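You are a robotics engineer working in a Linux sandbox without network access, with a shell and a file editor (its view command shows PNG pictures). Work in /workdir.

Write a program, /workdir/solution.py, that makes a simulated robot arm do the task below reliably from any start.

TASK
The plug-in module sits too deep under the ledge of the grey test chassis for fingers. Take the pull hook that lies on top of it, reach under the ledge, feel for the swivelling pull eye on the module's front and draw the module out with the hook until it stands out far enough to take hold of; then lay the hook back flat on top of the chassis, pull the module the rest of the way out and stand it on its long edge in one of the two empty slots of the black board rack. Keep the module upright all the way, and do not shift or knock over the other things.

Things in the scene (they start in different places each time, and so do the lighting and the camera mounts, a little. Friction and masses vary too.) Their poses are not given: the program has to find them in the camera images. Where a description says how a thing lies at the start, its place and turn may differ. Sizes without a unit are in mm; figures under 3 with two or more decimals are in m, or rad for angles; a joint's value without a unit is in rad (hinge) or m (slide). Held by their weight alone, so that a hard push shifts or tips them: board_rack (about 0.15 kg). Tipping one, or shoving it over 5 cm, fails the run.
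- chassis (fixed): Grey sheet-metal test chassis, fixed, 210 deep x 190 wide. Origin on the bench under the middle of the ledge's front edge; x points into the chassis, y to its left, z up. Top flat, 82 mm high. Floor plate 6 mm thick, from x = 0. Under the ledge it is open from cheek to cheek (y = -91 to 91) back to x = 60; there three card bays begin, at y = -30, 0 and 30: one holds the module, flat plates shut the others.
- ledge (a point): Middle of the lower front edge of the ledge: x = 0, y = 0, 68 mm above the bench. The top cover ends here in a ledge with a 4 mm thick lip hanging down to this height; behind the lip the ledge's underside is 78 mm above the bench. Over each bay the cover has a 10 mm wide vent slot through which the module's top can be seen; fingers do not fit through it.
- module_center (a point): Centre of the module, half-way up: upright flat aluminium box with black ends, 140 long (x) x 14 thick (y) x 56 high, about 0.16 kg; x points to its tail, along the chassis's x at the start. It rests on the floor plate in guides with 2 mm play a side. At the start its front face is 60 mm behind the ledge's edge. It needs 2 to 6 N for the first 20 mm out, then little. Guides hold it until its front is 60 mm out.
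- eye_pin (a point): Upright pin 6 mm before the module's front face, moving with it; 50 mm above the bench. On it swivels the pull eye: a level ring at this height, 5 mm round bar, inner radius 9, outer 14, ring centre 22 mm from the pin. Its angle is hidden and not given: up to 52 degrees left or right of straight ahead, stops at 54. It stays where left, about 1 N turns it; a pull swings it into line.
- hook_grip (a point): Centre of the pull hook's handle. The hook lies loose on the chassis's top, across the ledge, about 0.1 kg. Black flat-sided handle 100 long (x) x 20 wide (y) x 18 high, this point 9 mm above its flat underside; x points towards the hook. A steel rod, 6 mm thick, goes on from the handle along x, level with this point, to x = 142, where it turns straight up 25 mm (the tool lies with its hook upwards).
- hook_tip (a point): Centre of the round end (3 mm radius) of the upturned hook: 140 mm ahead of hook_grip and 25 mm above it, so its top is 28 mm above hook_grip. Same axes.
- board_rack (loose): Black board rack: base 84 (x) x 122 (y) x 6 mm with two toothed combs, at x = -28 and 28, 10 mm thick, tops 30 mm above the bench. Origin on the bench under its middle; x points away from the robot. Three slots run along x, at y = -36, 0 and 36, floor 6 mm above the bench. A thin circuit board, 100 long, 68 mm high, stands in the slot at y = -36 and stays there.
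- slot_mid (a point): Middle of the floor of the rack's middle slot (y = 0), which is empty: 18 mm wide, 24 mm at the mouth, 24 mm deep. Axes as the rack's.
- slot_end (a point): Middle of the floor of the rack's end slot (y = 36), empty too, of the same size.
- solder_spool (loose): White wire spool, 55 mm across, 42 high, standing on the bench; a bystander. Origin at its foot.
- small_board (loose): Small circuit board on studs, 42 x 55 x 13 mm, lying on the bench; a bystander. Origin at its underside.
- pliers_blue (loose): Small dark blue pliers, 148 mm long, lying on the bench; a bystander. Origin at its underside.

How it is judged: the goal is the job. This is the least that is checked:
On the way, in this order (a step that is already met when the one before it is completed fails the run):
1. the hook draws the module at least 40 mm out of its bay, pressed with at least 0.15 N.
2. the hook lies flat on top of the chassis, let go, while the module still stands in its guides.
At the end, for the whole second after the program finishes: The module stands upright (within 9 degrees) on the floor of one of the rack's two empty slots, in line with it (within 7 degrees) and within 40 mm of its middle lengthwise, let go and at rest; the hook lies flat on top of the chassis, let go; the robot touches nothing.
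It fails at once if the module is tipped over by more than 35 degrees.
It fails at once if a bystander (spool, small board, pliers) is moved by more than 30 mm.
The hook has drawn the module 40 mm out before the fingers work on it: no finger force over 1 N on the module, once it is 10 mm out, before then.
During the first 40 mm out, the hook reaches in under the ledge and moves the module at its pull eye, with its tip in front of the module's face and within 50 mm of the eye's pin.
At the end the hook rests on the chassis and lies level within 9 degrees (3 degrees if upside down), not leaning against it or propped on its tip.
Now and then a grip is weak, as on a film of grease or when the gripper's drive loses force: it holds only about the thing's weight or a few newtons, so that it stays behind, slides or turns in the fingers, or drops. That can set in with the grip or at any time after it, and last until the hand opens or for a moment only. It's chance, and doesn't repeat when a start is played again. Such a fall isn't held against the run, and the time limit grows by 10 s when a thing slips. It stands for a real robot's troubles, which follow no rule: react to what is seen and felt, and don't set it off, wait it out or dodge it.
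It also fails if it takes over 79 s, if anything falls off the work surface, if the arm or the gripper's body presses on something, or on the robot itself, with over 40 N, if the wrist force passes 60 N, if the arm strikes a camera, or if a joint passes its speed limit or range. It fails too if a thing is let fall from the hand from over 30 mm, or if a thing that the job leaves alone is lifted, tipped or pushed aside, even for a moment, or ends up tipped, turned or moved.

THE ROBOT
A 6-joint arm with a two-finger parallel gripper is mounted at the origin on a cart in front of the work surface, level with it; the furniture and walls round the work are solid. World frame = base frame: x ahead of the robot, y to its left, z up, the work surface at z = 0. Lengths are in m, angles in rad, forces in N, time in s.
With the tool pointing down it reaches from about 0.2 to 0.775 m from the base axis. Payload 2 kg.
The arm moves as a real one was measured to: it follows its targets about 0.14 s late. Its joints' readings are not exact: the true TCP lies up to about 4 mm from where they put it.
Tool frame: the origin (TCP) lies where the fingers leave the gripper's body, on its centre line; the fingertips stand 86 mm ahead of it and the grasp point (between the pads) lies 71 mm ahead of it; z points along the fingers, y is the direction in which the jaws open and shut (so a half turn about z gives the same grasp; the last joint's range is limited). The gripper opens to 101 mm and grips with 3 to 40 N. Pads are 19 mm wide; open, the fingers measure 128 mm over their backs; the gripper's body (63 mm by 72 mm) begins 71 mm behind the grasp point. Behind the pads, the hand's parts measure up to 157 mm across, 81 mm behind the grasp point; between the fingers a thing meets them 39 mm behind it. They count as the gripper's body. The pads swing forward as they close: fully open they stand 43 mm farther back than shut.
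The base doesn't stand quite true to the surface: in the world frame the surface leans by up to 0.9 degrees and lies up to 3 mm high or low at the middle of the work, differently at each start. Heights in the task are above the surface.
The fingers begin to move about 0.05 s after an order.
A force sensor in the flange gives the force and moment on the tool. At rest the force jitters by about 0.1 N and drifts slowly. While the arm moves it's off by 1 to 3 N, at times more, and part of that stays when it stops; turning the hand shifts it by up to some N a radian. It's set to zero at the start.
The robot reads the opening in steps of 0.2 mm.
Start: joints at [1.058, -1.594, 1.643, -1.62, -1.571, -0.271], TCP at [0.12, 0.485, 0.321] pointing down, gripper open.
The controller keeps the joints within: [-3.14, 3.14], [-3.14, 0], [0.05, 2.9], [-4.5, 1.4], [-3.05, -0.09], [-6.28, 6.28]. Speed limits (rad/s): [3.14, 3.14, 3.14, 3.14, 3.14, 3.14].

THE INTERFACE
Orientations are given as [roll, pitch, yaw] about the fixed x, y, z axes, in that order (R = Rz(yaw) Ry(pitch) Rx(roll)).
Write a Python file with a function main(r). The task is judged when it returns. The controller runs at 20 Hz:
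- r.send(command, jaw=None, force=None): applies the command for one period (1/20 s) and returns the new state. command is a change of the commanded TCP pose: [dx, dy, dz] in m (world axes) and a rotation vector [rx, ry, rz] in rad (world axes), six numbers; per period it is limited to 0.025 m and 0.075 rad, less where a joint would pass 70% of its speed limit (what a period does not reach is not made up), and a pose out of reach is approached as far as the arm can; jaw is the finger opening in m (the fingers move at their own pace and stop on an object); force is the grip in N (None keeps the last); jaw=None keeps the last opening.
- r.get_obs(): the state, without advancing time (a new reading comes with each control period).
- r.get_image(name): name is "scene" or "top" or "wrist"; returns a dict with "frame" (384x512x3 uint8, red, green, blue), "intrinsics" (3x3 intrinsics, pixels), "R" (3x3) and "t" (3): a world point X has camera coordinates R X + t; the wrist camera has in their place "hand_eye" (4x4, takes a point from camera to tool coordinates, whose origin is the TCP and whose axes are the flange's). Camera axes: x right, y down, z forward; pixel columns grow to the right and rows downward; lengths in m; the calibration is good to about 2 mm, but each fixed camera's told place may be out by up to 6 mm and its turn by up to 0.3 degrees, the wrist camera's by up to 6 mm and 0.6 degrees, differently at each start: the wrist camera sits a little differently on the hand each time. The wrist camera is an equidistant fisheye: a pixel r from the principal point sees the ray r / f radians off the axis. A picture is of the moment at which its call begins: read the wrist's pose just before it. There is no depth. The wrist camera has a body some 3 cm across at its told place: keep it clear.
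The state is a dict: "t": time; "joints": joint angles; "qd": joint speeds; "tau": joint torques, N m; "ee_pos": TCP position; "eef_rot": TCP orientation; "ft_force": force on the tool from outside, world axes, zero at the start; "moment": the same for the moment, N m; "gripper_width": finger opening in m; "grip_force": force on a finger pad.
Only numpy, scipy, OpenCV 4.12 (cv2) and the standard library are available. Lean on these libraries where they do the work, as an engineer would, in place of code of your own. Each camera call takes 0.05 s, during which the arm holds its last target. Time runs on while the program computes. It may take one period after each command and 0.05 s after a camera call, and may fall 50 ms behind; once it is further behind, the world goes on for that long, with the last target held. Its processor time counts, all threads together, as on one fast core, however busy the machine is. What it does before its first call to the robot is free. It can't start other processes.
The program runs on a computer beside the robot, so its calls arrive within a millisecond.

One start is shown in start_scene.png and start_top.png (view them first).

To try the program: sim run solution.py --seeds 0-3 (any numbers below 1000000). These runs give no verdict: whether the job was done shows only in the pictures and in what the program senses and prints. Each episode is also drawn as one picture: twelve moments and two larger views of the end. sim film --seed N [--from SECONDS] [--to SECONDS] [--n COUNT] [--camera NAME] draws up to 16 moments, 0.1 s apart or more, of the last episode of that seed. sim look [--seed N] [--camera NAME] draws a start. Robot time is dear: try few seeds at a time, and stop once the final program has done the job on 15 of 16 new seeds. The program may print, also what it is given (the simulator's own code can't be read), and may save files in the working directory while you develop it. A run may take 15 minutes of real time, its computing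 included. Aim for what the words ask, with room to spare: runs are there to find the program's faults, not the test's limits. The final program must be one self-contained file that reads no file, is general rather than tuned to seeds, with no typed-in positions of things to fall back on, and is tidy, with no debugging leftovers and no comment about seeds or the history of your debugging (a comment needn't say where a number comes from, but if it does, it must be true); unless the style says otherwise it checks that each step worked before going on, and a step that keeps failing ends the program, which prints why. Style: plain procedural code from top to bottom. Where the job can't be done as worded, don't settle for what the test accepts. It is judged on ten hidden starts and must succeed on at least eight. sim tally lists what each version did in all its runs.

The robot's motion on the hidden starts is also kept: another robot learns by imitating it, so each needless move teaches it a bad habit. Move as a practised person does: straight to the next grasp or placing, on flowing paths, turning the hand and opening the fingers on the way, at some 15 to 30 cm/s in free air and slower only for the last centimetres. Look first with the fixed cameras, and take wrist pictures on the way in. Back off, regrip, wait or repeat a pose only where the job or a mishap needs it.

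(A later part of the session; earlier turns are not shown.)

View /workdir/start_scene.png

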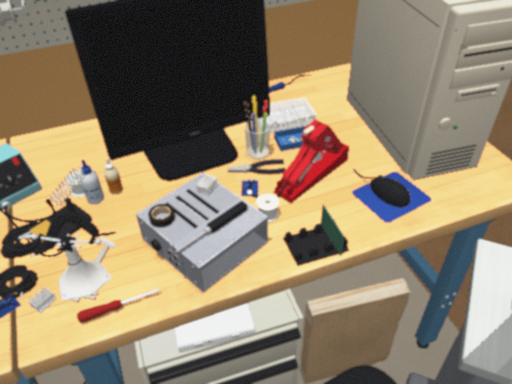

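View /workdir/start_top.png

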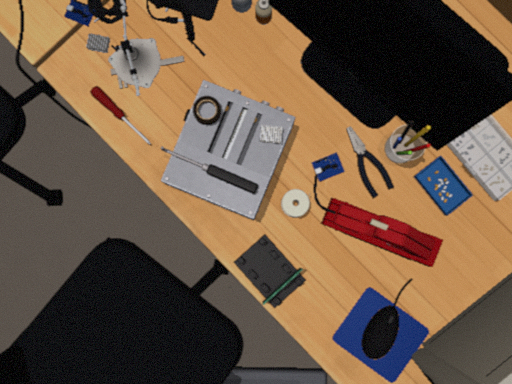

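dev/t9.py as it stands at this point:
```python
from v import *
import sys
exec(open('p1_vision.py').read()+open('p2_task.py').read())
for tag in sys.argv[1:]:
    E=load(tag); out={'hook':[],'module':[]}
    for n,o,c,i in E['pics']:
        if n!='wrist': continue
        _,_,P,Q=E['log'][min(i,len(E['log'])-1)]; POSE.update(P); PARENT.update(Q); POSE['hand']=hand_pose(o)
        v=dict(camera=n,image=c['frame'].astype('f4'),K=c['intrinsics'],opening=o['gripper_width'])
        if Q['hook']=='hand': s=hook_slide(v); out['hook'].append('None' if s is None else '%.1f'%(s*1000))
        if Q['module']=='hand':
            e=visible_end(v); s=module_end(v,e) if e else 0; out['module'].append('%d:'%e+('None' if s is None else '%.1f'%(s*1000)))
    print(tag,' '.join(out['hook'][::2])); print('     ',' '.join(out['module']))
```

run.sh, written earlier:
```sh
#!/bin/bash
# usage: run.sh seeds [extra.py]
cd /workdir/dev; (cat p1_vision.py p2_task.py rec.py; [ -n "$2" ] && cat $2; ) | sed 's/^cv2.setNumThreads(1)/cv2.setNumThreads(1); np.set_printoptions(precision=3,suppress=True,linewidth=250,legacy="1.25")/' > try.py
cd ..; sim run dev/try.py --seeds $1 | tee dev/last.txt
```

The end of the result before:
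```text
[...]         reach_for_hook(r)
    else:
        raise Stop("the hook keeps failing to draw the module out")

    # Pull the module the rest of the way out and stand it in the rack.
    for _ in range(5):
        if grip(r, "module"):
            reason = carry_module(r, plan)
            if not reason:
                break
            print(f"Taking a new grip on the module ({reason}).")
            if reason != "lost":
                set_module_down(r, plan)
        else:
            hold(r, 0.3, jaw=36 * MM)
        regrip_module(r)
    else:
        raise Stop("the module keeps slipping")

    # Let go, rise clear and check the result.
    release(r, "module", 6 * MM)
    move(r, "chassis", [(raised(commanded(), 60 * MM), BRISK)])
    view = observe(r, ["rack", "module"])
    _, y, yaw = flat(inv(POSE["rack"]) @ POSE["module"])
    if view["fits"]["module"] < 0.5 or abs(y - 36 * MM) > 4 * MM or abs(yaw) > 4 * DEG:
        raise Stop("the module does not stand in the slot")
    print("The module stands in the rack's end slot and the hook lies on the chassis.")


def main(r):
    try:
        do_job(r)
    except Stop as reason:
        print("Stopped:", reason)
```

```bash
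cd /workdir; python3 -m pyflakes solution.py 2>/dev/null; sim run solution.py --seeds 300-303
```

```text
seed 300: ran (27.1 s, 0.1 s of it while the program computed)
  peaks (forces smoothed over 0.04 s; joint_speed as a share of its limit): {'wrist_N': 19.36, 'joint_speed': 0.43}
  printed:
    Taking a new grip on the module (slipped).
    The module stands in the rack's end slot and the hook lies on the chassis.
seed 301: ran (5.12 s, 0.12 s of it while the program computed)
  peaks (forces smoothed over 0.04 s; joint_speed as a share of its limit): {'wrist_N': 1.67, 'joint_speed': 0.21}
  printed:
    Stopped: a bystander stands in the module's only way out, and it may not be moved
seed 302: ran (23.4 s, 0.1 s of it while the program computed)
  peaks (forces smoothed over 0.04 s; joint_speed as a share of its limit): {'wrist_N': 5.5, 'joint_speed': 0.47}
  printed:
    The module stands in the rack's end slot and the hook lies on the chassis.
seed 303: ran (23.8 s, 0.15 s of it while the program computed)
  peaks (forces smoothed over 0.04 s; joint_speed as a share of its limit): {'wrist_N': 11.99, 'joint_speed': 0.47}
  printed:
    The module stands in the rack's end slot and the hook lies on the chassis.
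seed 300 drawn, picture: /workdir/pics/film_117_300.png
seed 301 drawn, picture: /workdir/pics/film_117_301.png
seed 302 drawn, picture: /workdir/pics/film_117_302.png
seed 303 drawn, picture: /workdir/pics/film_117_303.png
4 run
```

View /workdir/pics/film_117_301.png

View /workdir/pics/film_117_300.png

```bash
cd /workdir; sim look --seed 301 --camera top; sim tally | tail -8; cat dev/run.sh dev/play.py dev/t3.py
```

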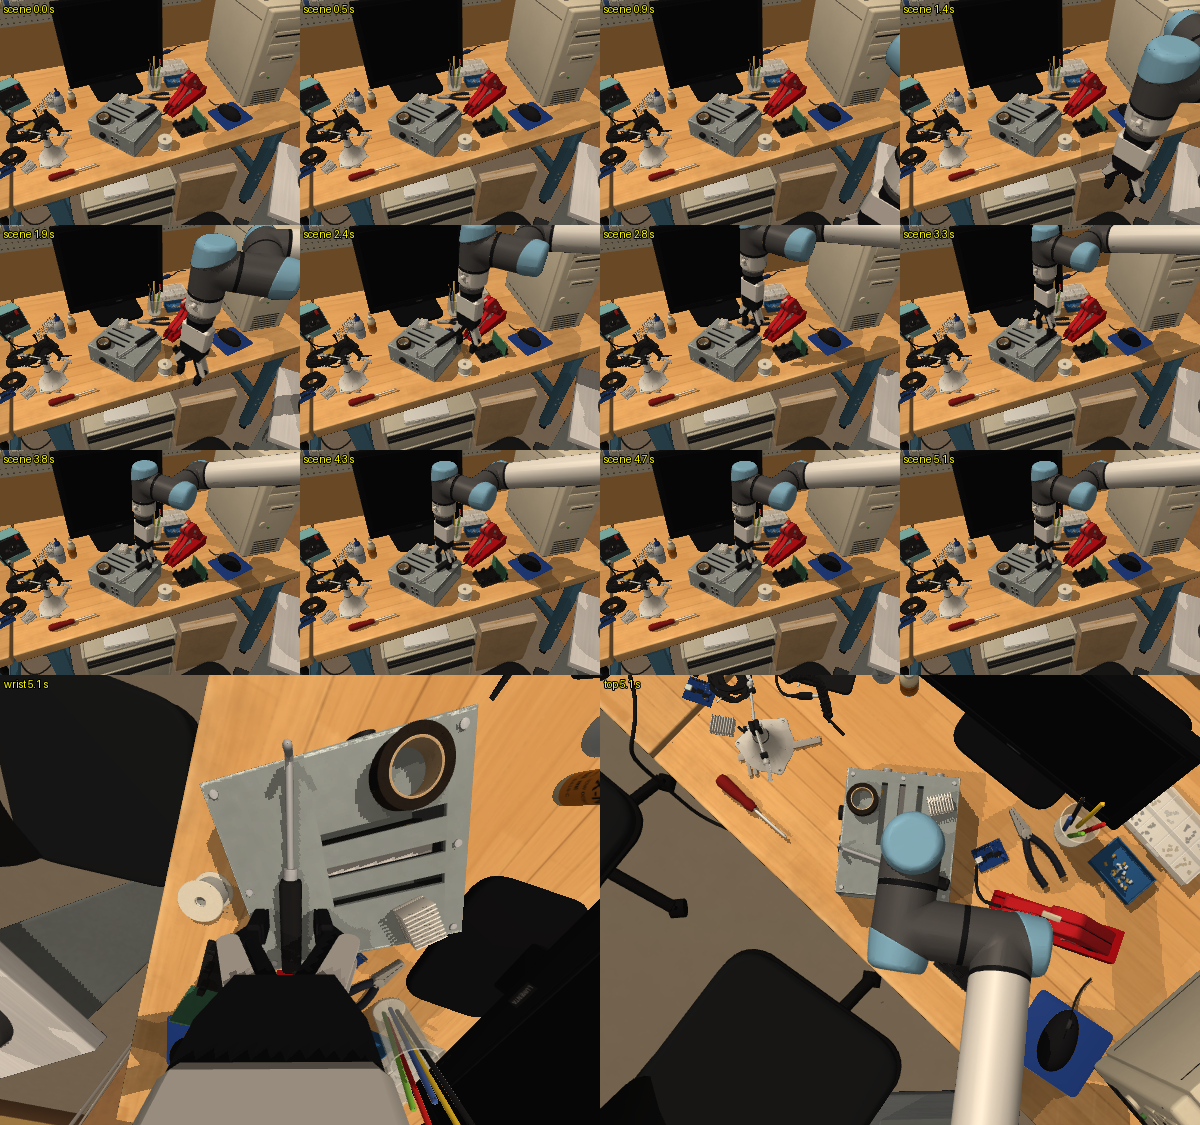

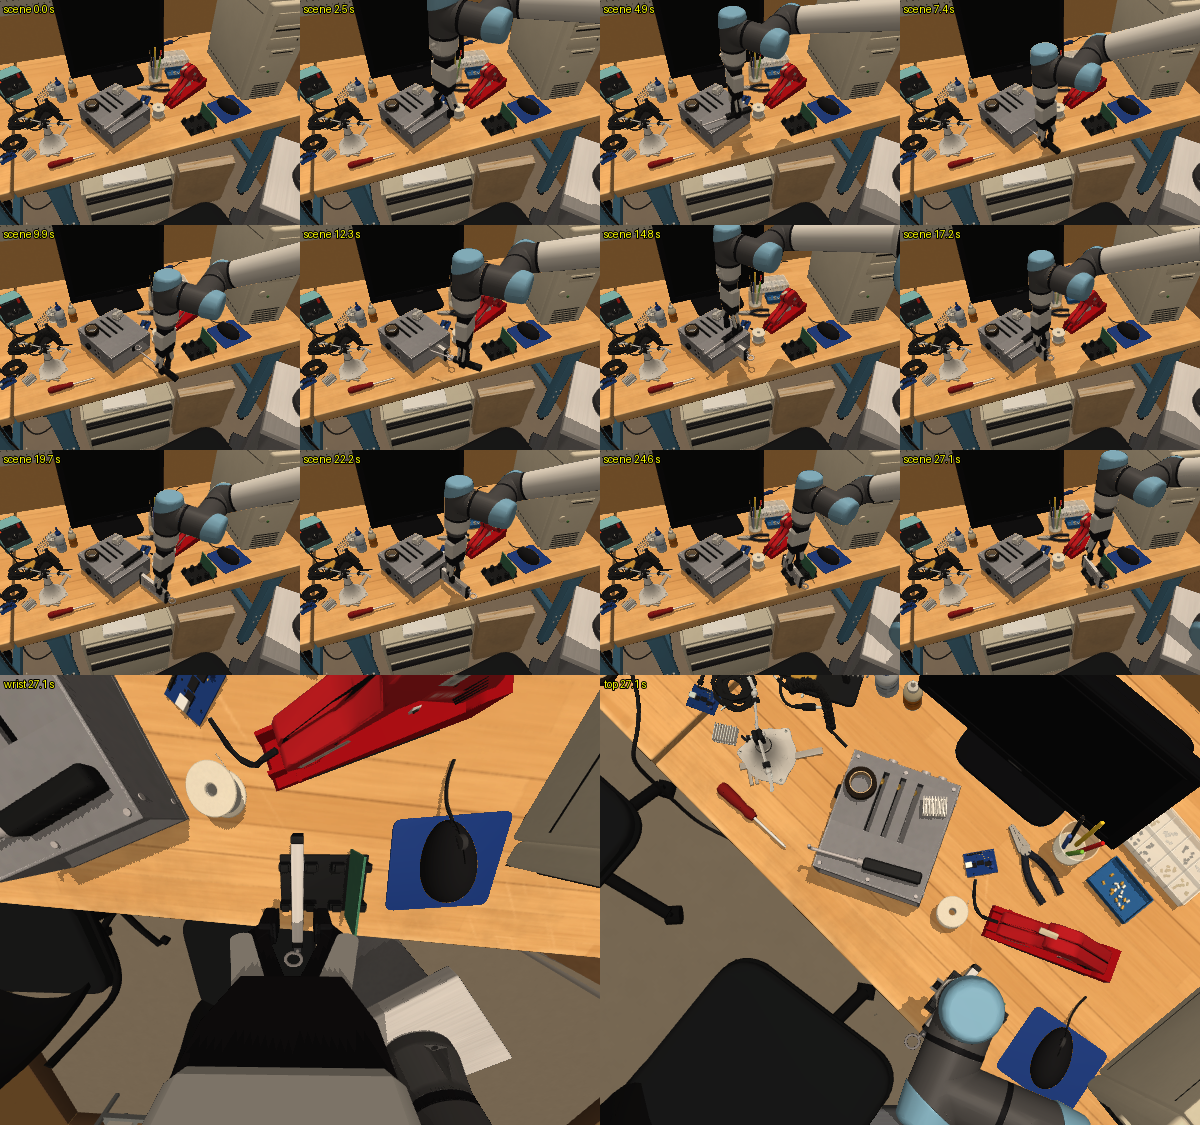

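```text
picture: /workdir/pics/look_53.png
version 38, dev/try_206.py: 1 runs, on seeds 206; peak wrist force 30 N, highest fall 0 mm, largest shift of a thing to be left alone 0 mm
version 39, dev/try_100.py: 1 runs, on seeds 100; peak wrist force 16 N, highest fall 0 mm, largest shift of a thing to be left alone 0 mm
version 40, dev/try_206.py: 1 runs, on seeds 206; peak wrist force 17 N, highest fall 1 mm, largest shift of a thing to be left alone 0 mm
version 41, dev/try_100.py: 1 runs, on seeds 100; peak wrist force 30 N, highest fall 0 mm, largest shift of a thing to be left alone 0 mm
version 42, dev/try_206.py: 1 runs, on seeds 206; peak wrist force 17 N, highest fall 0 mm, largest shift of a thing to be left alone 0 mm
version 43, dev/try_100.py: 1 runs, on seeds 100; peak wrist force 16 N, highest fall 0 mm, largest shift of a thing to be left alone 0 mm
version 44, dev/try_8.py: 1 runs, on seeds 8; peak wrist force 10 N, highest fall 3 mm, largest shift of a thing to be left alone 0 mm
version 45, solution.py as it stands: 4 runs, on seeds 300-303; peak wrist force 19 N, highest fall 2 mm, largest shift of a thing to be left alone 0 mm
#!/bin/bash
# usage: run.sh seeds [extra.py]
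cd /workdir/dev; (cat p1_vision.py p2_task.py rec.py; [ -n "$2" ] && cat $2; ) | sed 's/^cv2.setNumThreads(1)/cv2.setNumThreads(1); np.set_printoptions(precision=3,suppress=True,linewidth=250,legacy="1.25")/' > try.py
cd ..; sim run dev/try.py --seeds $1 | tee dev/last.txt
from v import *
import sys
exec(open('p1_vision.py').read()+open('p2_task.py').read())
np.set_printoptions(precision=3,suppress=True,linewidth=250,legacy="1.25")
E=load(sys.argv[1])
class R:
    i=0;k=0;o=E['pics'][0][1]
    def get_obs(s):
        o=dict(s.o)
        if s.i<len(E['log']): o['t']=E['log'][s.i][0]['t']-.05 if not (s.k<len(E['pics']) and E['pics'][s.k][3]==s.i) else o['t']
        return o
    def send(s,c,jaw=None,force=None):
        s.o=dict(E['log'][s.i][0]); s.o['grip_force']=35; s.i+=1; return s.o
    def get_image(s,n):
        p=E['pics'][s.k]; s.k+=1
        s.i=p[3]; s.o=p[1]
        return p[2]
_f=fit
def fit(v,names,*a):
    x=_f(v,names,*a)
    if names==['rack']: print('   ',x,flat(POSE['rack']),six(POSE['hand']),six(POSE['wrist']))
    return x
main(R())
import sys,re
from v import *
src=open('p1_vision.py').read()+open('p2_task.py').read()
exec(src.replace('print("DBG plan", plan, gap, hgap)','plan["g"]=np.array([gap,hgap])*1000'))
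exec(open('t1.py').read().split("import p1_vision as S, time\nfrom p1_vision import *")[1].split("if __name__")[0])
import time
L=[]
for i,d in enumerate(D):
    reset(); t=time.time(); v=snap(R(d['obs'],d['top']),'top'); find_chassis_and_rack(v); ok=find_hook(v, np.arange(-30, 240, 3) * MM, np.arange(-125, 125, 3) * MM, TOP)
    t0=time.time(); map_room(v); t1=time.time(); bay=BAYS[np.argmax(bay_brightness(v))]
    im=plan_view(v,POSE['chassis'],MAP_X,MAP_Y,.04).astype('u1'); im[abs(ROOM['others'])<=.0011]=(255,0,255); im[(ROOM['edge']>0)&(ROOM['edge']<.002)]=(0,0,255)
    try:
        p=plan_lane(bay); t2=time.time(); sl=plan_slot()
        st=lane_pose(p,-.152)
        try: sp=(plan_stand(st)-st)*[1e3,1e3,57.3]
        except Stop: sp=None
        print(i,ok,round(flat(POSE['hook'])[2]/DEG),bay,'swing',round(p['swing']/DEG),'slant',round(p['slant']/DEG),p['entry'],p['exit'],p['pivot'],p['g'],sl[0,3]*1000,round(1000*clearance(['chassis','others'],flat(POSE['rack']@sl),MODULE_DISCS)),sp,np.array([t0-t,t1-t0,t2-t1,time.time()-t2]))
    except Stop as e: print(i,e)
    L.append(im[::-1,::-1][60:350,100:480])
save('a',grid([L[i] for i in (0,12,16,17,21,22,23,24,25,27,28,31,33,36,37,39)],4))
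```

View /workdir/pics/look_53.png

```bash
cd /workdir/dev; cat rec.py v.py; ./run.sh 301 | tail -20; ls -t data | head -3
```

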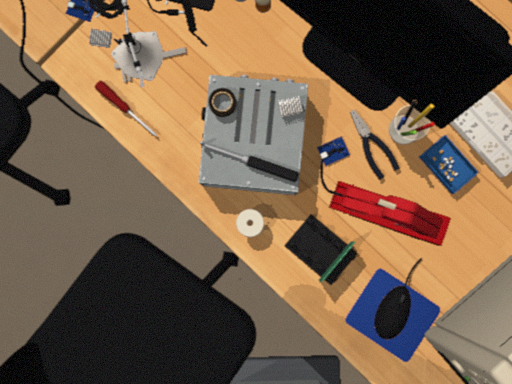

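```text


import pickle as _pk
_main = main
class _Rec:
    def __init__(s, r): s.r = r; s.n = 0; s.f = None
    def get_obs(s): return s.r.get_obs()
    def put(s, x): _pk.dump(x, s.f); s.f.flush()
    def send(s, c, jaw=None, force=None):
        force = WEAK(s, jaw, force)
        o = s.r.send(c, jaw=jaw, force=force); s.put(("log", (o, COMMANDED.copy(), dict(POSE), dict(PARENT)))); s.n += 1; return o
    def get_image(s, n):
        o = s.r.get_obs(); c = s.r.get_image(n)
        if s.f is None:
            tag = "%d" % (abs(c["t"][0]) * 1e6); print("REC", tag); s.f = open("/workdir/dev/data/r_%s.pkl" % tag, "wb")
        s.put(("pics", (n, o, c, s.n))); return c
def WEAK(s, jaw, force): return force
def main(r):
    R = _Rec(r)
    _main(R)
    R.send(np.zeros(6))
import pickle,glob,cv2,numpy as np
D=[pickle.load(open(f,'rb')) for f in sorted(glob.glob('/workdir/dev/data/s_*.pkl'))]
def rect(c,z,x0,x1,y0,y1,res):
    # view: up=+x, left=+y
    xs=np.arange(x1,x0,-res); ys=np.arange(y1,y0,-res)
    X,Y=np.meshgrid(xs,ys,indexing='ij')
    P=np.stack([X,Y,np.full_like(X,z)],-1)@c['R'].T+c['t']
    p=P@c['intrinsics'].T
    return cv2.remap(c['frame'],(p[...,0]/p[...,2]).astype('f4'),(p[...,1]/p[...,2]).astype('f4'),cv2.INTER_CUBIC)
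def save(n,im): cv2.imwrite('/workdir/pics/'+n+'.png',im[...,::-1])
def grid(L,n):
    L=list(L)
    while len(L)%n: L.append(L[0]*0)
    return np.vstack([np.hstack(L[i:i+n]) for i in range(0,len(L),n)])
if __name__=='__main__':
    save('a',grid([rect(d['top'],0.082,0.3,0.8,-0.15,0.35,0.00115) for d in D],4))
    save('b',grid([rect(d['top'],0.082,0.33,0.8,-0.12,0.32,0.0005) for d in D[:2]]+[rect(d['scene'],0.082,0.33,0.8,-0.12,0.32,0.0005) for d in D[:2]],2))
    print([-d['scene']['R'].T@d['scene']['t'] for d in D[:3]],[-d['top']['R'].T@d['top']['t'] for d in D[:3]])

def load(tag):
    E=dict(log=[],pics=[]); f=open('/workdir/dev/data/r_%s.pkl'%tag,'rb')
    while True:
        try: k,x=pickle.load(f)
        except Exception: return E
        E[k].append(x)
seed 301: ran (5.2 s, 0.15 s of it while the program computed)
  peaks (forces smoothed over 0.04 s; joint_speed as a share of its limit): {'wrist_N': 1.67, 'joint_speed': 0.21}
  printed:
    REC 50432
    Stopped: a bystander stands in the module's only way out, and it may not be moved
seed 301 drawn, picture: /workdir/pics/film_118_301.png
1 run
r_50432.pkl
r_36481.pkl
r_5034.pkl
```

```bash
cd /workdir/dev; cat > t9.py <<'E'
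from v import *
import sys
exec(open('p1_vision.py').read()+open('p2_task.py').read())
np.set_printoptions(precision=1,suppress=True,linewidth=200)
E=load('50432')
class R:
    def get_obs(s): return E['pics'][0][1]
    def get_image(s,n): return E['pics'][0][2]
v=snap(R(),'top'); find_chassis_and_rack(v); map_room(v)
print(bay_brightness(v))
im=plan_view(v,POSE['chassis'],MAP_X,MAP_Y,.04).astype('u1')
m=((ROOM['others']<0)&(MAP_X[:,None]<0)&(abs(MAP_Y[None])<.07))
i,j=np.nonzero(m); print('spool x',MAP_X[i].min(),MAP_X[i].max(),'y',MAP_Y[j].min(),MAP_Y[j].max())
for b in BAYS:
  print(b,np.array([clearance(['others'],[lane_pose({'bay':b,'swing':s*DEG},f) for f in np.arange(0,-156,-4)*MM],MODULE_DISCS) for s in (-30,-14,-7,0,7,14,30)])*1000)
for f in range(-30,-90,-5):
  print(f,[round(1000*clearance(['others'],lane_pose({'bay':0,'swing':s*DEG},f*MM),MODULE_DISCS),1) for s in (-40,0,40)], lane_pose({'bay':0,'swing':1},f*MM)[2]/DEG)
im[abs(ROOM['others'])<=.0007]=(255,0,255)
save('a',cv2.resize(im[::-1,::-1][60:330,80:380],None,fx=3,fy=3))
E
python3 t9.py
```

View /workdir/pics/a.png

```text
[4.5 4.7 4.5]
spool x -0.092 -0.038 y -0.037 0.017
-0.03 [-0.5 -0.5 -0.5 -0.5  1.3  5.7  5.7]
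0.0 [-0.5 -0.5 -0.5 -0.5 -0.5 -0.5 -0.5]
0.03 [23.6 23.6 20.4  5.5 -0.5 -0.5 -0.5]
-30 [np.float64(9.1), np.float64(8.0), np.float64(8.2)] 4.583662361046584
-35 [np.float64(4.8), np.float64(3.5), np.float64(3.2)] 5.092958178940649
-40 [np.float64(1.5), np.float64(-0.5), np.float64(-0.5)] 5.729577951308231
-45 [np.float64(-0.5), np.float64(-0.5), np.float64(-0.5)] 6.548089087209405
-50 [np.float64(-0.5), np.float64(-0.5), np.float64(-0.5)] 7.639437268410973
-55 [np.float64(-0.5), np.float64(-0.5), np.float64(-0.5)] 9.167324722093163
-60 [np.float64(2.5), np.float64(-0.5), np.float64(-0.5)] 11.459155902616454
-65 [np.float64(10.3), np.float64(-0.5), np.float64(-0.5)] 15.27887453682194
-70 [np.float64(25.4), np.float64(-0.5), np.float64(7.3)] 22.918311805232907
-75 [np.float64(54.4), np.float64(-0.5), np.float64(39.3)] 45.836623610465686
-80 [np.float64(53.0), np.float64(-0.5), np.float64(38.0)] 57.29577951308232
-85 [np.float64(53.1), np.float64(-0.5), np.float64(38.0)] 57.29577951308232
```

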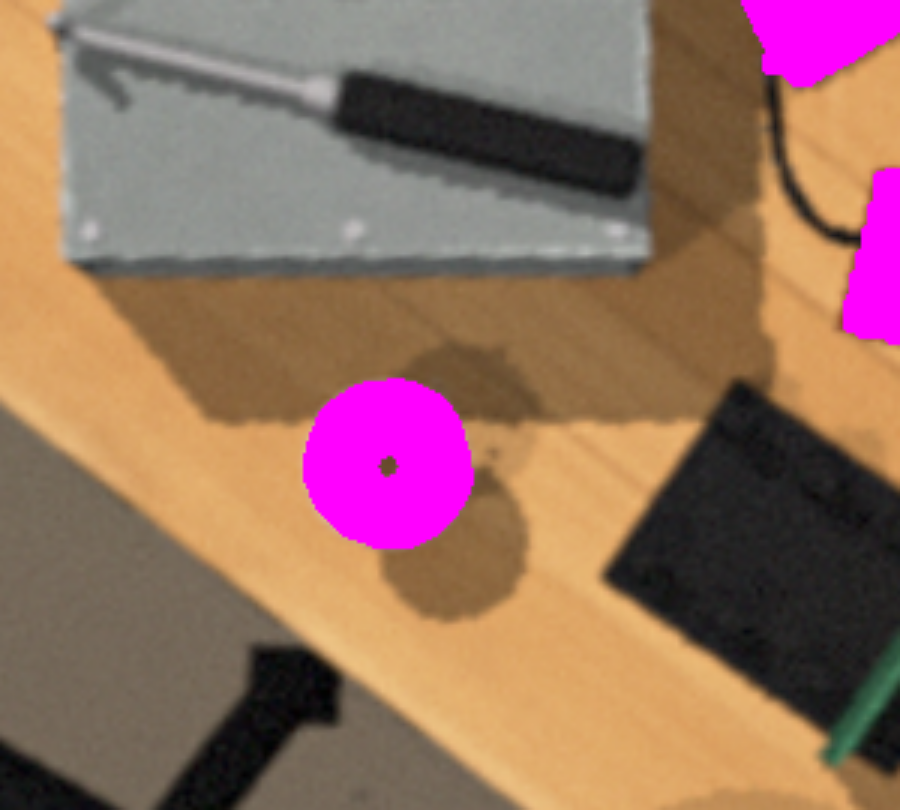

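```bash
cd /workdir/dev; ls; cat w1.py; sim tally | head -50 | cut -c1-150
```

```text
build.sh
com.py
data
ed.py
ex.py
f.sh
grab.py
last.txt
looks.txt
out_100.txt
out_12.txt
out_2.txt
out_204.txt
out_206.txt
out_27.txt
out_32.txt
out_48.txt
out_49.txt
out_5.txt
out_58.txt
out_8.txt
out_9.txt
p1_old.py
p1_vision.py
p2_old.py
p2_task.py
play.py
rec.py
run.sh
sep.sh
show.py
sp.py
t1.py
t10.py
t11.py
t12.py
t13.py
t14.py
t15.py
t16.py
t17.py
t2.py
t3.py
t4.py
t5.py
t6.py
t7.py
t8.py
t9.py
top.py
try.py
v.py
v2.py
v3.py
v4.py
v5.py
w1.py
w2.py
w3.py
x.py
SCEN = {"39297": (2.6, 1.35), "36481": (5.0, 2.0), "40756": (7.8, 0.8), "42477": (4.4, 2.2)}
_st = {}
def WEAK(s, jaw, force):
    tag = s.f.name.split("_")[-1][:-4]; t = s.r.get_obs()["t"]
    for i, n in enumerate(("hook", "module")):
        if PARENT[n] == "hand" and _st.get(n) != "done":
            t0 = _st.setdefault(n, t)
            if jaw: _st[n] = "done"
            elif t - t0 > SCEN[tag][i]:
                if n + "!" not in _st: _st[n + "!"] = 1; print("EMU weak", n, t)
                return 3
    return force
versions 1-34: 103 runs
version 35, dev/try_206.py: 1 runs, on seeds 206; peak wrist force 26 N, highest fall 0 mm, largest shift of a thing to be left alone 0 mm
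version 36, dev/try_100.py: 1 runs, on seeds 100; peak wrist force 16 N, highest fall 0 mm, largest shift of a thing to be left alone 0 mm
version 37, dev/try_204.py: 1 runs, on seeds 204; peak wrist force 16 N, highest fall 1 mm, largest shift of a thing to be left alone 0 mm
version 38, dev/try_206.py: 1 runs, on seeds 206; peak wrist force 30 N, highest fall 0 mm, largest shift of a thing to be left alone 0 mm
version 39, dev/try_100.py: 1 runs, on seeds 100; peak wrist force 16 N, highest fall 0 mm, largest shift of a thing to be left alone 0 mm
version 40, dev/try_206.py: 1 runs, on seeds 206; peak wrist force 17 N, highest fall 1 mm, largest shift of a thing to be left alone 0 mm
version 41, dev/try_100.py: 1 runs, on seeds 100; peak wrist force 30 N, highest fall 0 mm, largest shift of a thing to be left alone 0 mm
version 42, dev/try_206.py: 1 runs, on seeds 206; peak wrist force 17 N, highest fall 0 mm, largest shift of a thing to be left alone 0 mm
version 43, dev/try_100.py: 1 runs, on seeds 100; peak wrist force 16 N, highest fall 0 mm, largest shift of a thing to be left alone 0 mm
version 44, dev/try_8.py: 1 runs, on seeds 8; peak wrist force 10 N, highest fall 3 mm, largest shift of a thing to be left alone 0 mm
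version 45, solution.py: 4 runs, on seeds 300-303; peak wrist force 19 N, highest fall 2 mm, largest shift of a thing to be left alone 0 mm
version 46, dev/try.py: 1 runs, on seeds 301; peak wrist force 2 N, highest fall 0 mm, largest shift of a thing to be left alone 0 mm
The program as it stands hasn't run.
```

```bash
cd /workdir/dev; cat > e1.py <<'E'
def carry_module(r, plan):
    print("plan", plan)
    for F in (-42, -50, -58):
        move(r, "chassis", [(standing(lane_pose(plan, F*MM), 0.2*MM), 0.04)], "module")
        release(r, "module", 6*MM)
        h = commanded(); print("F", F, six(h)*1000)
        for s in (1, -1):
            hold(r, 0.3); f0 = np.mean(WRENCHES[-3:], 0)[:3]; ax = POSE["chassis"][:3, 1]
            tr = []
            def feel(leg):
                f = -s*(WRENCHES[-1][:3]-f0) @ ax
                y = (inv(POSE["chassis"]) @ hand_pose(r.get_obs()))[1, 3]-h[1, 3]
                tr.append((round(y*1000, 1), round(f, 1)))
                return f > 3.5 and "t"
            print(move(r, "chassis", [(frame(y=s*45*MM) @ h, 0.012)], feel=feel))
            send(r, hand_pose(r.get_obs())); hold(r, 0.3)
            print(" tr", tr[::-3][:9][::-1])
            v = observe(r, ["chassis"])
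            sh = search(v, "module", [standing(lane_pose({**plan, "swing": -s*a*DEG}, F*MM)) for a in (3, 5, 7, 9, 12)]
                 + [frame(y=s*5*MM) @ standing(lane_pose({**plan, "swing": -s*12*DEG}, F*MM)) @ frame(yaw=-s*3*DEG)], (0.5, 2.5, 0.3), (3, 0.1, 2))
            print(" side", s, sh, six(POSE["module"])*[1e3, 1e3, 1e3, 57.3, 57.3, 57.3], "end", module_end(v, -1, (POSE["module"][0, 3] + 12 * MM) / MM))
        move(r, "chassis", [(frame(y=6*MM) @ h, 0.03), (h, 0.03)])
        place("module", "chassis", standing(lane_pose(plan, F*MM)), (0.5, 2.5, 0.3), (0.3, 0.1, 2))
        grip(r, "module")
    raise Stop("exp")
E
./run.sh 302 e1.py | grep -v DBG
```

```text
seed 302: ran (52.59 s, 0.14 s of it while the program computed)
  peaks (forces smoothed over 0.04 s; joint_speed as a share of its limit): {'wrist_N': 5.36, 'joint_speed': 0.47}
  printed:
    REC 9188
    Taking a new grip on the hook (weak).
    plan {'bay': 0.03, 'swing': 0.0, 'drawn': -0.044, 'pivot': 0, 'slant': 0.0, 'entry': 1, 'exit': 1}
    F -42 [-14.006  30.     46.576  -0.     -0.637   0.   ]
    t
     tr [(6.5, -0.3), (8.3, 1.4), (10.1, 0.1), (11.9, 1.1), (13.6, 0.9), (15.5, 0.5), (17.3, 1.1), (19.1, 1.7), (20.5, 4.9)]
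     side 1 1.0 [28.166 36.582 33.954 -2.137 -0.222 -6.594] end 0.0002024652184763127
    t
     tr [(19.7, 1.8), (18.2, 3.1), (16.4, 2.7), (14.7, 3.5), (12.9, 3.2), (11.1, 2.9), (9.3, 3.0), (7.5, 3.0), (5.7, 3.6)]
     side -1 0.4375 [27.999 28.91  34.001 -1.082  0.045  0.687] end 0.017953124688483976
    F -50 [-21.824  30.     47.024   0.     -1.227   0.   ]
    t
     tr [(10.7, -0.1), (12.5, 0.1), (14.3, 1.0), (16.1, 0.5), (17.9, -0.3), (19.7, 0.2), (21.5, 0.4), (23.2, 1.1), (24.7, 3.8)]
     side 1 0.8611111111111112 [20.383 38.942 33.893 -3.499 -0.585 -8.776] end 0.00024205441303645615
    t
     tr [(15.8, 2.1), (14.0, 2.6), (12.2, 2.9), (10.4, 2.7), (8.6, 2.7), (6.9, 3.2), (5.1, 2.8), (3.3, 2.5), (1.5, 3.6)]
     side -1 0.5 [19.998 24.834 34.     0.225  0.078 -1.371] end 0.022185004237068463
    F -58 [-29.64   30.     47.447   0.     -1.787   0.   ]
    t
     tr [(26.9, 1.9), (28.7, 1.1), (30.4, 1.3), (32.3, 1.0), (34.1, 0.8), (35.8, 1.2), (37.6, 1.7), (39.2, 2.8), (40.9, 4.1)]
     side 1 0.28205128205128205 [ 12.024  46.133  33.993   6.881   1.657 -13.645] end 0.03494542893202737
    None
     tr [(-30.2, 1.9), (-32.0, 1.4), (-33.8, 1.7), (-35.6, 2.0), (-37.4, 0.8), (-39.2, 1.7), (-41.0, 1.9), (-42.8, 1.9), (-44.4, 1.3)]
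     side -1 0.23809523809523808 [12.031 13.31  33.994 -2.808  0.666 14.482] end 0.03411066226714003
    Stopped: exp
seed 302 drawn, picture: /workdir/pics/film_119_302.png
1 run
```

```bash
cd /workdir/dev; ./run.sh 300 | cut -c1-200 | tail -30; cd ..; sim run solution.py --seeds 304-307
```

```text
    DBG slide 10.5667 -0.0002873813519765989
    DBG pull None 10.6167 2.105875590644058
    DBG slide 10.8167 -0.00029628849514060107
    DBG slide 11.1667 -0.00028834902752237216
    DBG slide 11.5167 -0.0002916030225051145
    DBG slide 11.8667 -0.00029016372415792093
    DBG slide 12.5167 -0.0002554323500405076
    DBG slide 13.1667 -0.00028350635271255696
    DBG slide 13.5667 -0.00027159115701177685
    DBG lay None 13.8167 [ 25.472 105.379 116.69 ]
    DBG laid None 5.335326867052004e-05 14.2167
    DBG module 16.0667 1.0 0.0002060262613712638 [ 26.211 -30.769  33.951   0.134  -0.026  31.525]
    DBG module 16.4167 1.0 0.00019354534207094787 [ 26.218 -30.916  33.929   0.16   -0.062  31.162]
    DBG module 16.7667 1.0 0.00021019479380594676 [ 26.184 -30.844  33.908   0.128  -0.106  32.9  ]
    DBG carry 17.3667 [0.0002834716169754472]
    DBG carry 17.7167 [0.00025892180140260737]
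    DBG carry 18.0667 [0.00017815105419449395]
    DBG carry 18.4167 [-2.2818531181208357e-05, 7.934766293831074e-05]
    DBG carry 18.7667 [1.2229654816934499e-05, 2.5308383118876066e-05]
    DBG carry 19.1167 [3.1048606065020576e-05, -2.4457954341635004e-05]
    DBG carry 19.4667 [1.594941342068523e-05, -3.8686553432974336e-05]
    DBG sight {'chassis': 1.0, 'rack': 0.9736842105263158}
    DBG carry 19.7667 [9.750240884372375e-06, -6.946743091994279e-06]
    DBG carry 20.1167 [2.841506681548367e-06, -1.4401365921557386e-05]
    DBG carry 20.4667 [6.94243097056102e-06, 9.885586644422518e-06]
    DBG seat 21.0167 [-0.152 -0.034 -1.135 -0.113  0.383  0.026]
    DBG end {'rack': 0.9487179487179487, 'module': 1.0} 0.035947914877786286 -0.001138617322803544 -0.00010280666803578953 22.0167
    The module stands in the rack's end slot and the hook lies on the chassis.
seed 300 drawn, picture: /workdir/pics/film_120_300.png
1 run
seed 304: ran (23.46 s, 0.16 s of it while the program computed)
  peaks (forces smoothed over 0.04 s; joint_speed as a share of its limit): {'wrist_N': 8.4, 'joint_speed': 0.46}
  printed:
    The module stands in the rack's end slot and the hook lies on the chassis.
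seed 305: ran (23.5 s, 0.15 s of it while the program computed)
  peaks (forces smoothed over 0.04 s; joint_speed as a share of its limit): {'wrist_N': 9.87, 'joint_speed': 0.46}
  printed:
    The module stands in the rack's end slot and the hook lies on the chassis.
seed 306: ran (23.42 s, 0.12 s of it while the program computed)
  peaks (forces smoothed over 0.04 s; joint_speed as a share of its limit): {'wrist_N': 7.89, 'joint_speed': 0.46}
  printed:
    The module stands in the rack's end slot and the hook lies on the chassis.
seed 307: ran (23.74 s, 0.14 s of it while the program computed)
  peaks (forces smoothed over 0.04 s; joint_speed as a share of its limit): {'wrist_N': 7.7, 'joint_speed': 0.46}
  printed:
    The module stands in the rack's end slot and the hook lies on the chassis.
seed 304 drawn, picture: /workdir/pics/film_124_304.png
seed 305 drawn, picture: /workdir/pics/film_124_305.png
seed 306 drawn, picture: /workdir/pics/film_124_306.png
seed 307 drawn, picture: /workdir/pics/film_124_307.png
4 run
```

```bash
cd /workdir; sim run solution.py --seeds 308-311
```

View /workdir/pics/film_124_305.png

```text
seed 308: ran (23.59 s, 0.14 s of it while the program computed)
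  peaks (forces smoothed over 0.04 s; joint_speed as a share of its limit): {'wrist_N': 10.27, 'joint_speed': 0.45}
  printed:
    The module stands in the rack's end slot and the hook lies on the chassis.
seed 309: ran (23.24 s, 0.14 s of it while the program computed)
  peaks (forces smoothed over 0.04 s; joint_speed as a share of its limit): {'wrist_N': 8.45, 'joint_speed': 0.45}
  printed:
    The module stands in the rack's end slot and the hook lies on the chassis.
seed 310: ran (25.68 s, 0.13 s of it while the program computed)
  peaks (forces smoothed over 0.04 s; joint_speed as a share of its limit): {'wrist_N': 29.51, 'joint_speed': 0.46}
  printed:
    Taking a new grip on the module (weak).
    The module stands in the rack's end slot and the hook lies on the chassis.
seed 311: ran (24.16 s, 0.11 s of it while the program computed)
  peaks (forces smoothed over 0.04 s; joint_speed as a share of its limit): {'wrist_N': 9.42, 'joint_speed': 0.43}
  printed:
    The module stands in the rack's end slot and the hook lies on the chassis.
seed 308 drawn, picture: /workdir/pics/film_128_308.png
seed 309 drawn, picture: /workdir/pics/film_128_309.png
seed 310 drawn, picture: /workdir/pics/film_128_310.png
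seed 311 drawn, picture: /workdir/pics/film_128_311.png
4 run
```

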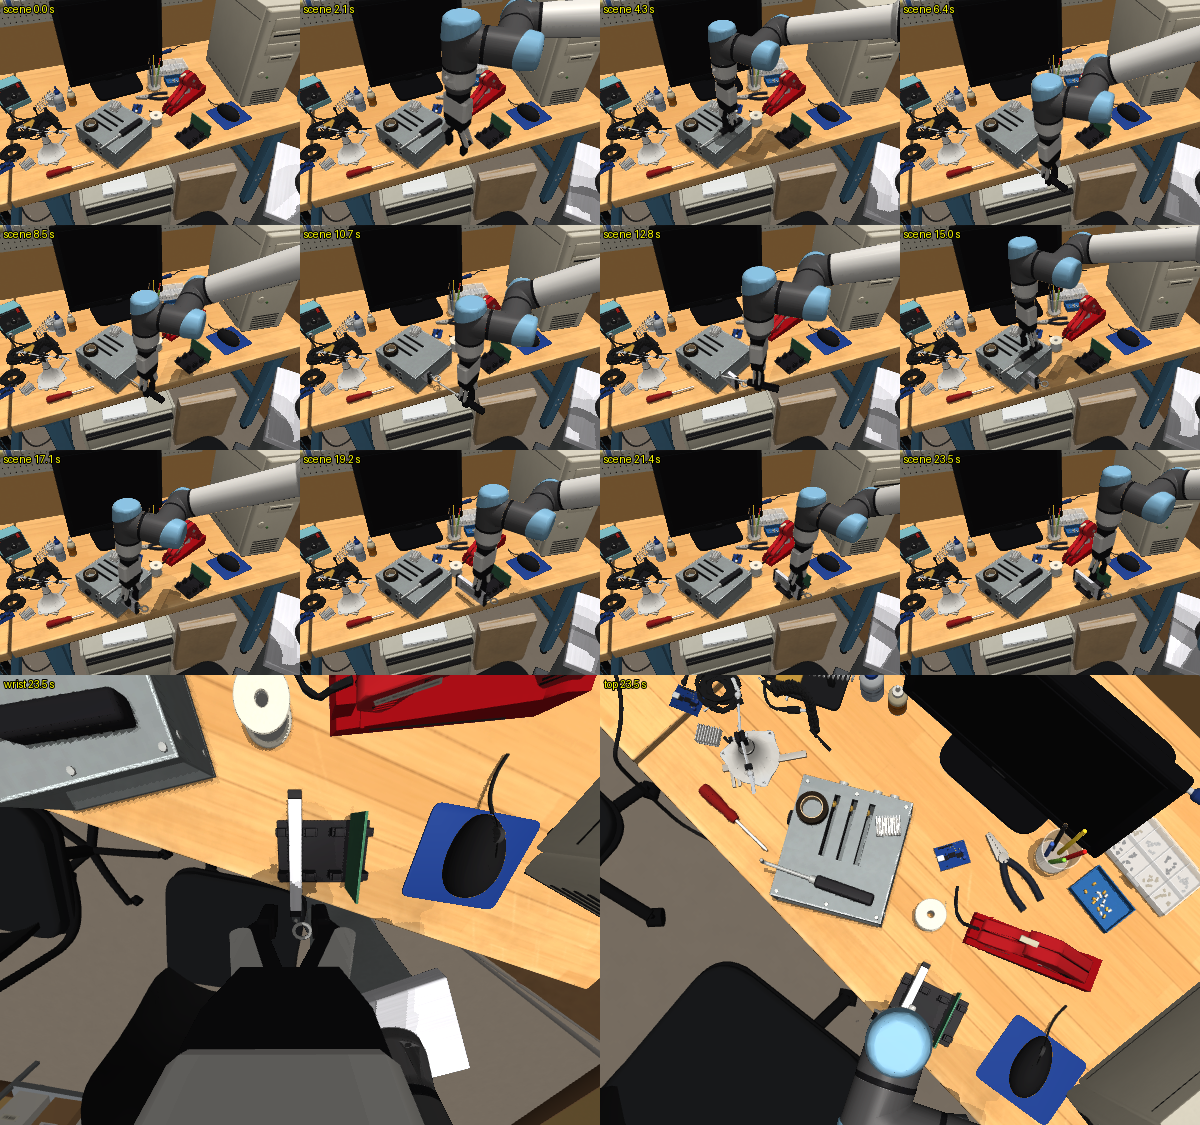

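```bash
cd /workdir; sim run solution.py --seeds 312-315; sim tally | tail -4
```

View /workdir/pics/film_128_310.png

```text
seed 312: ran (23.98 s, 0.18 s of it while the program computed)
  peaks (forces smoothed over 0.04 s; joint_speed as a share of its limit): {'wrist_N': 10.75, 'joint_speed': 0.48}
  printed:
    The module stands in the rack's end slot and the hook lies on the chassis.
seed 313: ran (24.4 s, 0.15 s of it while the program computed)
  peaks (forces smoothed over 0.04 s; joint_speed as a share of its limit): {'wrist_N': 8.85, 'joint_speed': 0.44}
  printed:
    The module stands in the rack's end slot and the hook lies on the chassis.
seed 314: ran (23.84 s, 0.14 s of it while the program computed)
  peaks (forces smoothed over 0.04 s; joint_speed as a share of its limit): {'wrist_N': 7.17, 'joint_speed': 0.43}
  printed:
    The module stands in the rack's end slot and the hook lies on the chassis.
seed 315: ran (26.05 s, 0.15 s of it while the program computed)
  peaks (forces smoothed over 0.04 s; joint_speed as a share of its limit): {'wrist_N': 9.57, 'joint_speed': 0.42}
  printed:
    Taking a new grip on the module (weak).
    The module stands in the rack's end slot and the hook lies on the chassis.
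seed 312 drawn, picture: /workdir/pics/film_132_312.png
seed 313 drawn, picture: /workdir/pics/film_132_313.png
seed 314 drawn, picture: /workdir/pics/film_132_314.png
seed 315 drawn, picture: /workdir/pics/film_132_315.png
4 run
version 44, dev/try_8.py: 1 runs, on seeds 8; peak wrist force 10 N, highest fall 3 mm, largest shift of a thing to be left alone 0 mm
version 45, solution.py as it stands: 16 runs, on seeds 300-315; peak wrist force 30 N, highest fall 2 mm, largest shift of a thing to be left alone 0 mm
version 46, dev/try.py: 2 runs, on seeds 300-301; peak wrist force 9 N, highest fall 0 mm, largest shift of a thing to be left alone 0 mm
version 47, dev/try.py: 1 runs, on seeds 302; peak wrist force 5 N, highest fall 0 mm, largest shift of a thing to be left alone 0 mm
```

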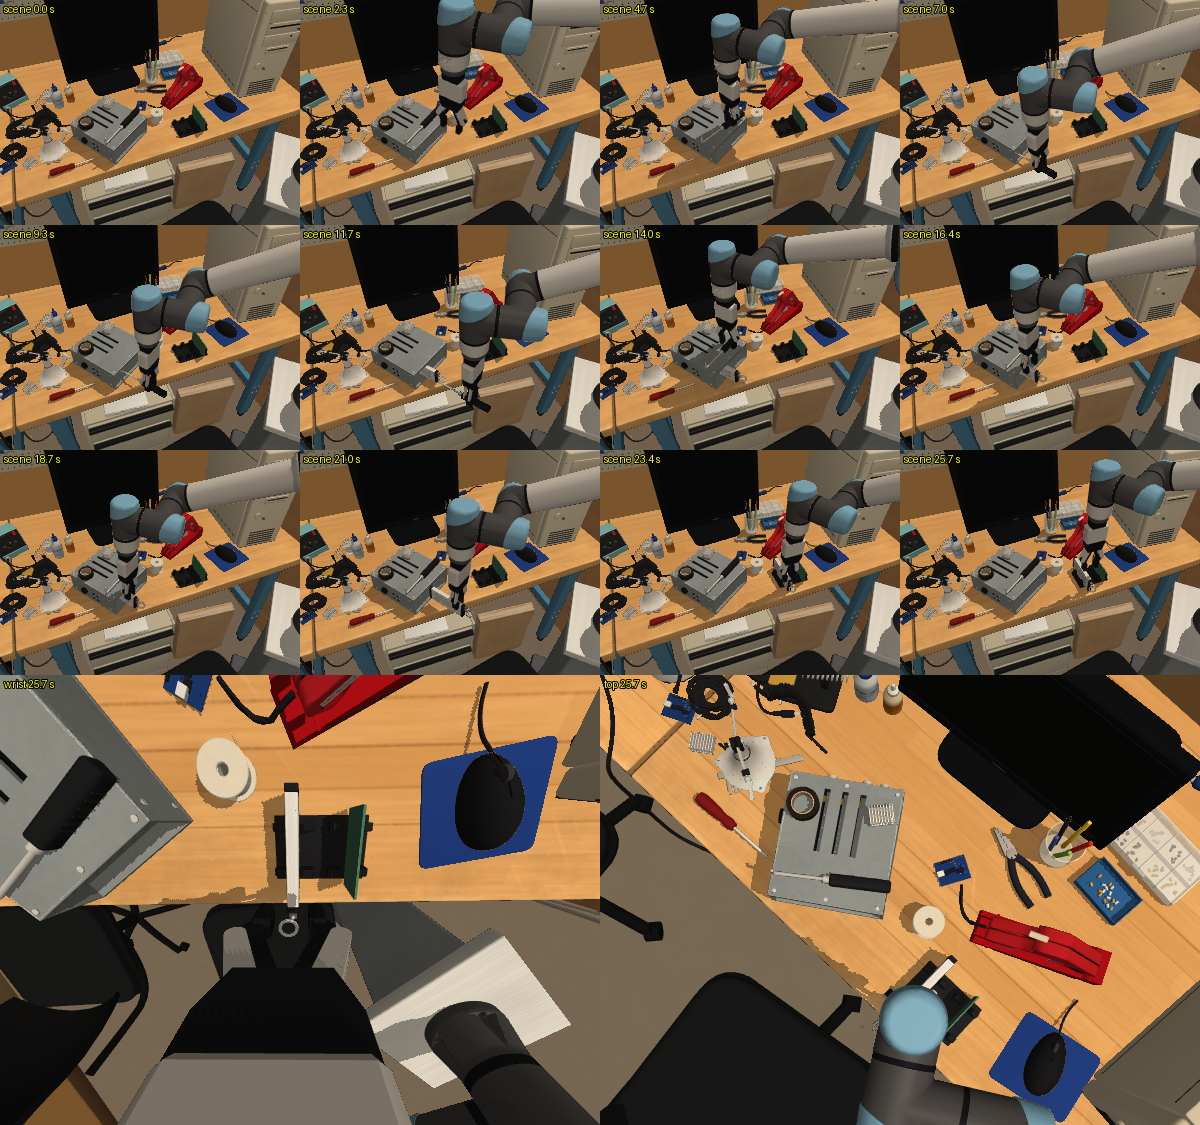

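```bash
cd /workdir; python3 - <<'E'
import cv2,numpy as np
n={300:117,304:124,308:128,312:132}
for k,(a,b) in enumerate(((300,308),(308,316))):
    L=[]
    for s in range(a,b):
        im=cv2.imread(f'pics/film_{n[s//4*4]}_{s}.png')[675:]
        im=np.hstack([im[:330,130:450],im[60:390,740:1040]]).copy()
        cv2.putText(im,str(s),(5,25),0,.9,(0,255,255),2); L.append(im)
    cv2.imwrite(f'pics/end{k}.png',np.vstack([np.hstack(L[i:i+2]) for i in range(0,8,2)]))
E
grep -n "open(\|import " solution.py
```

View /workdir/pics/end0.png

View /workdir/pics/end1.png

```text
6:import cv2
7:import numpy as np
8:from scipy.spatial.transform import Rotation
```

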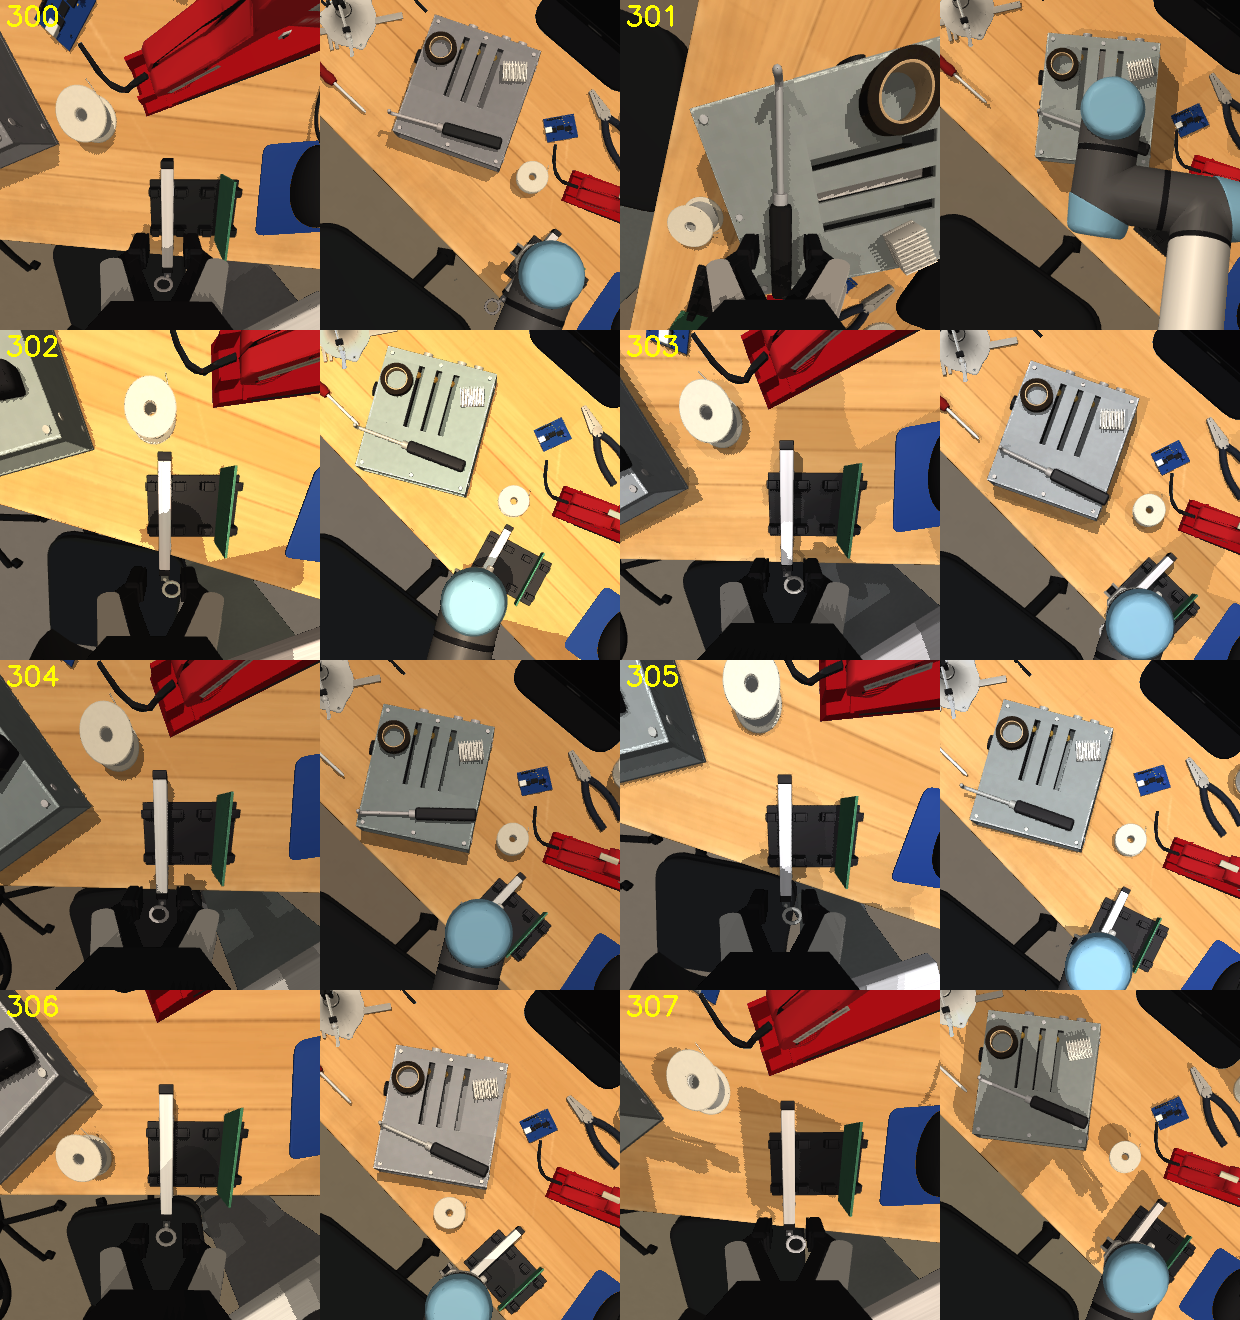

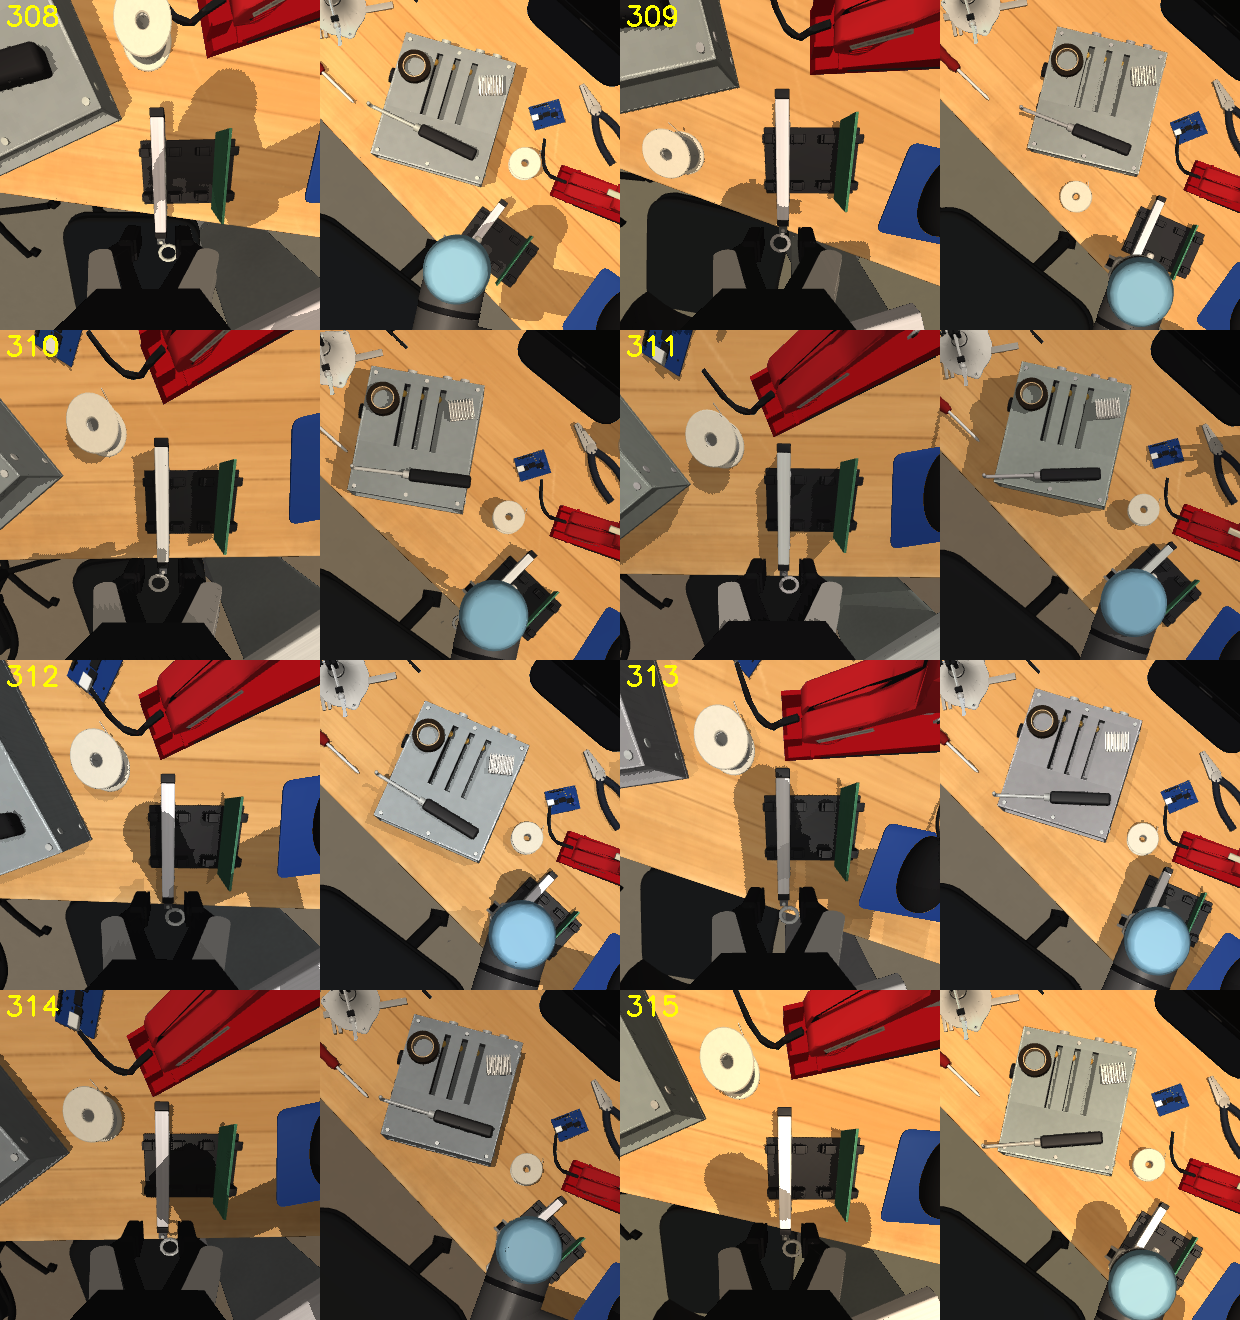

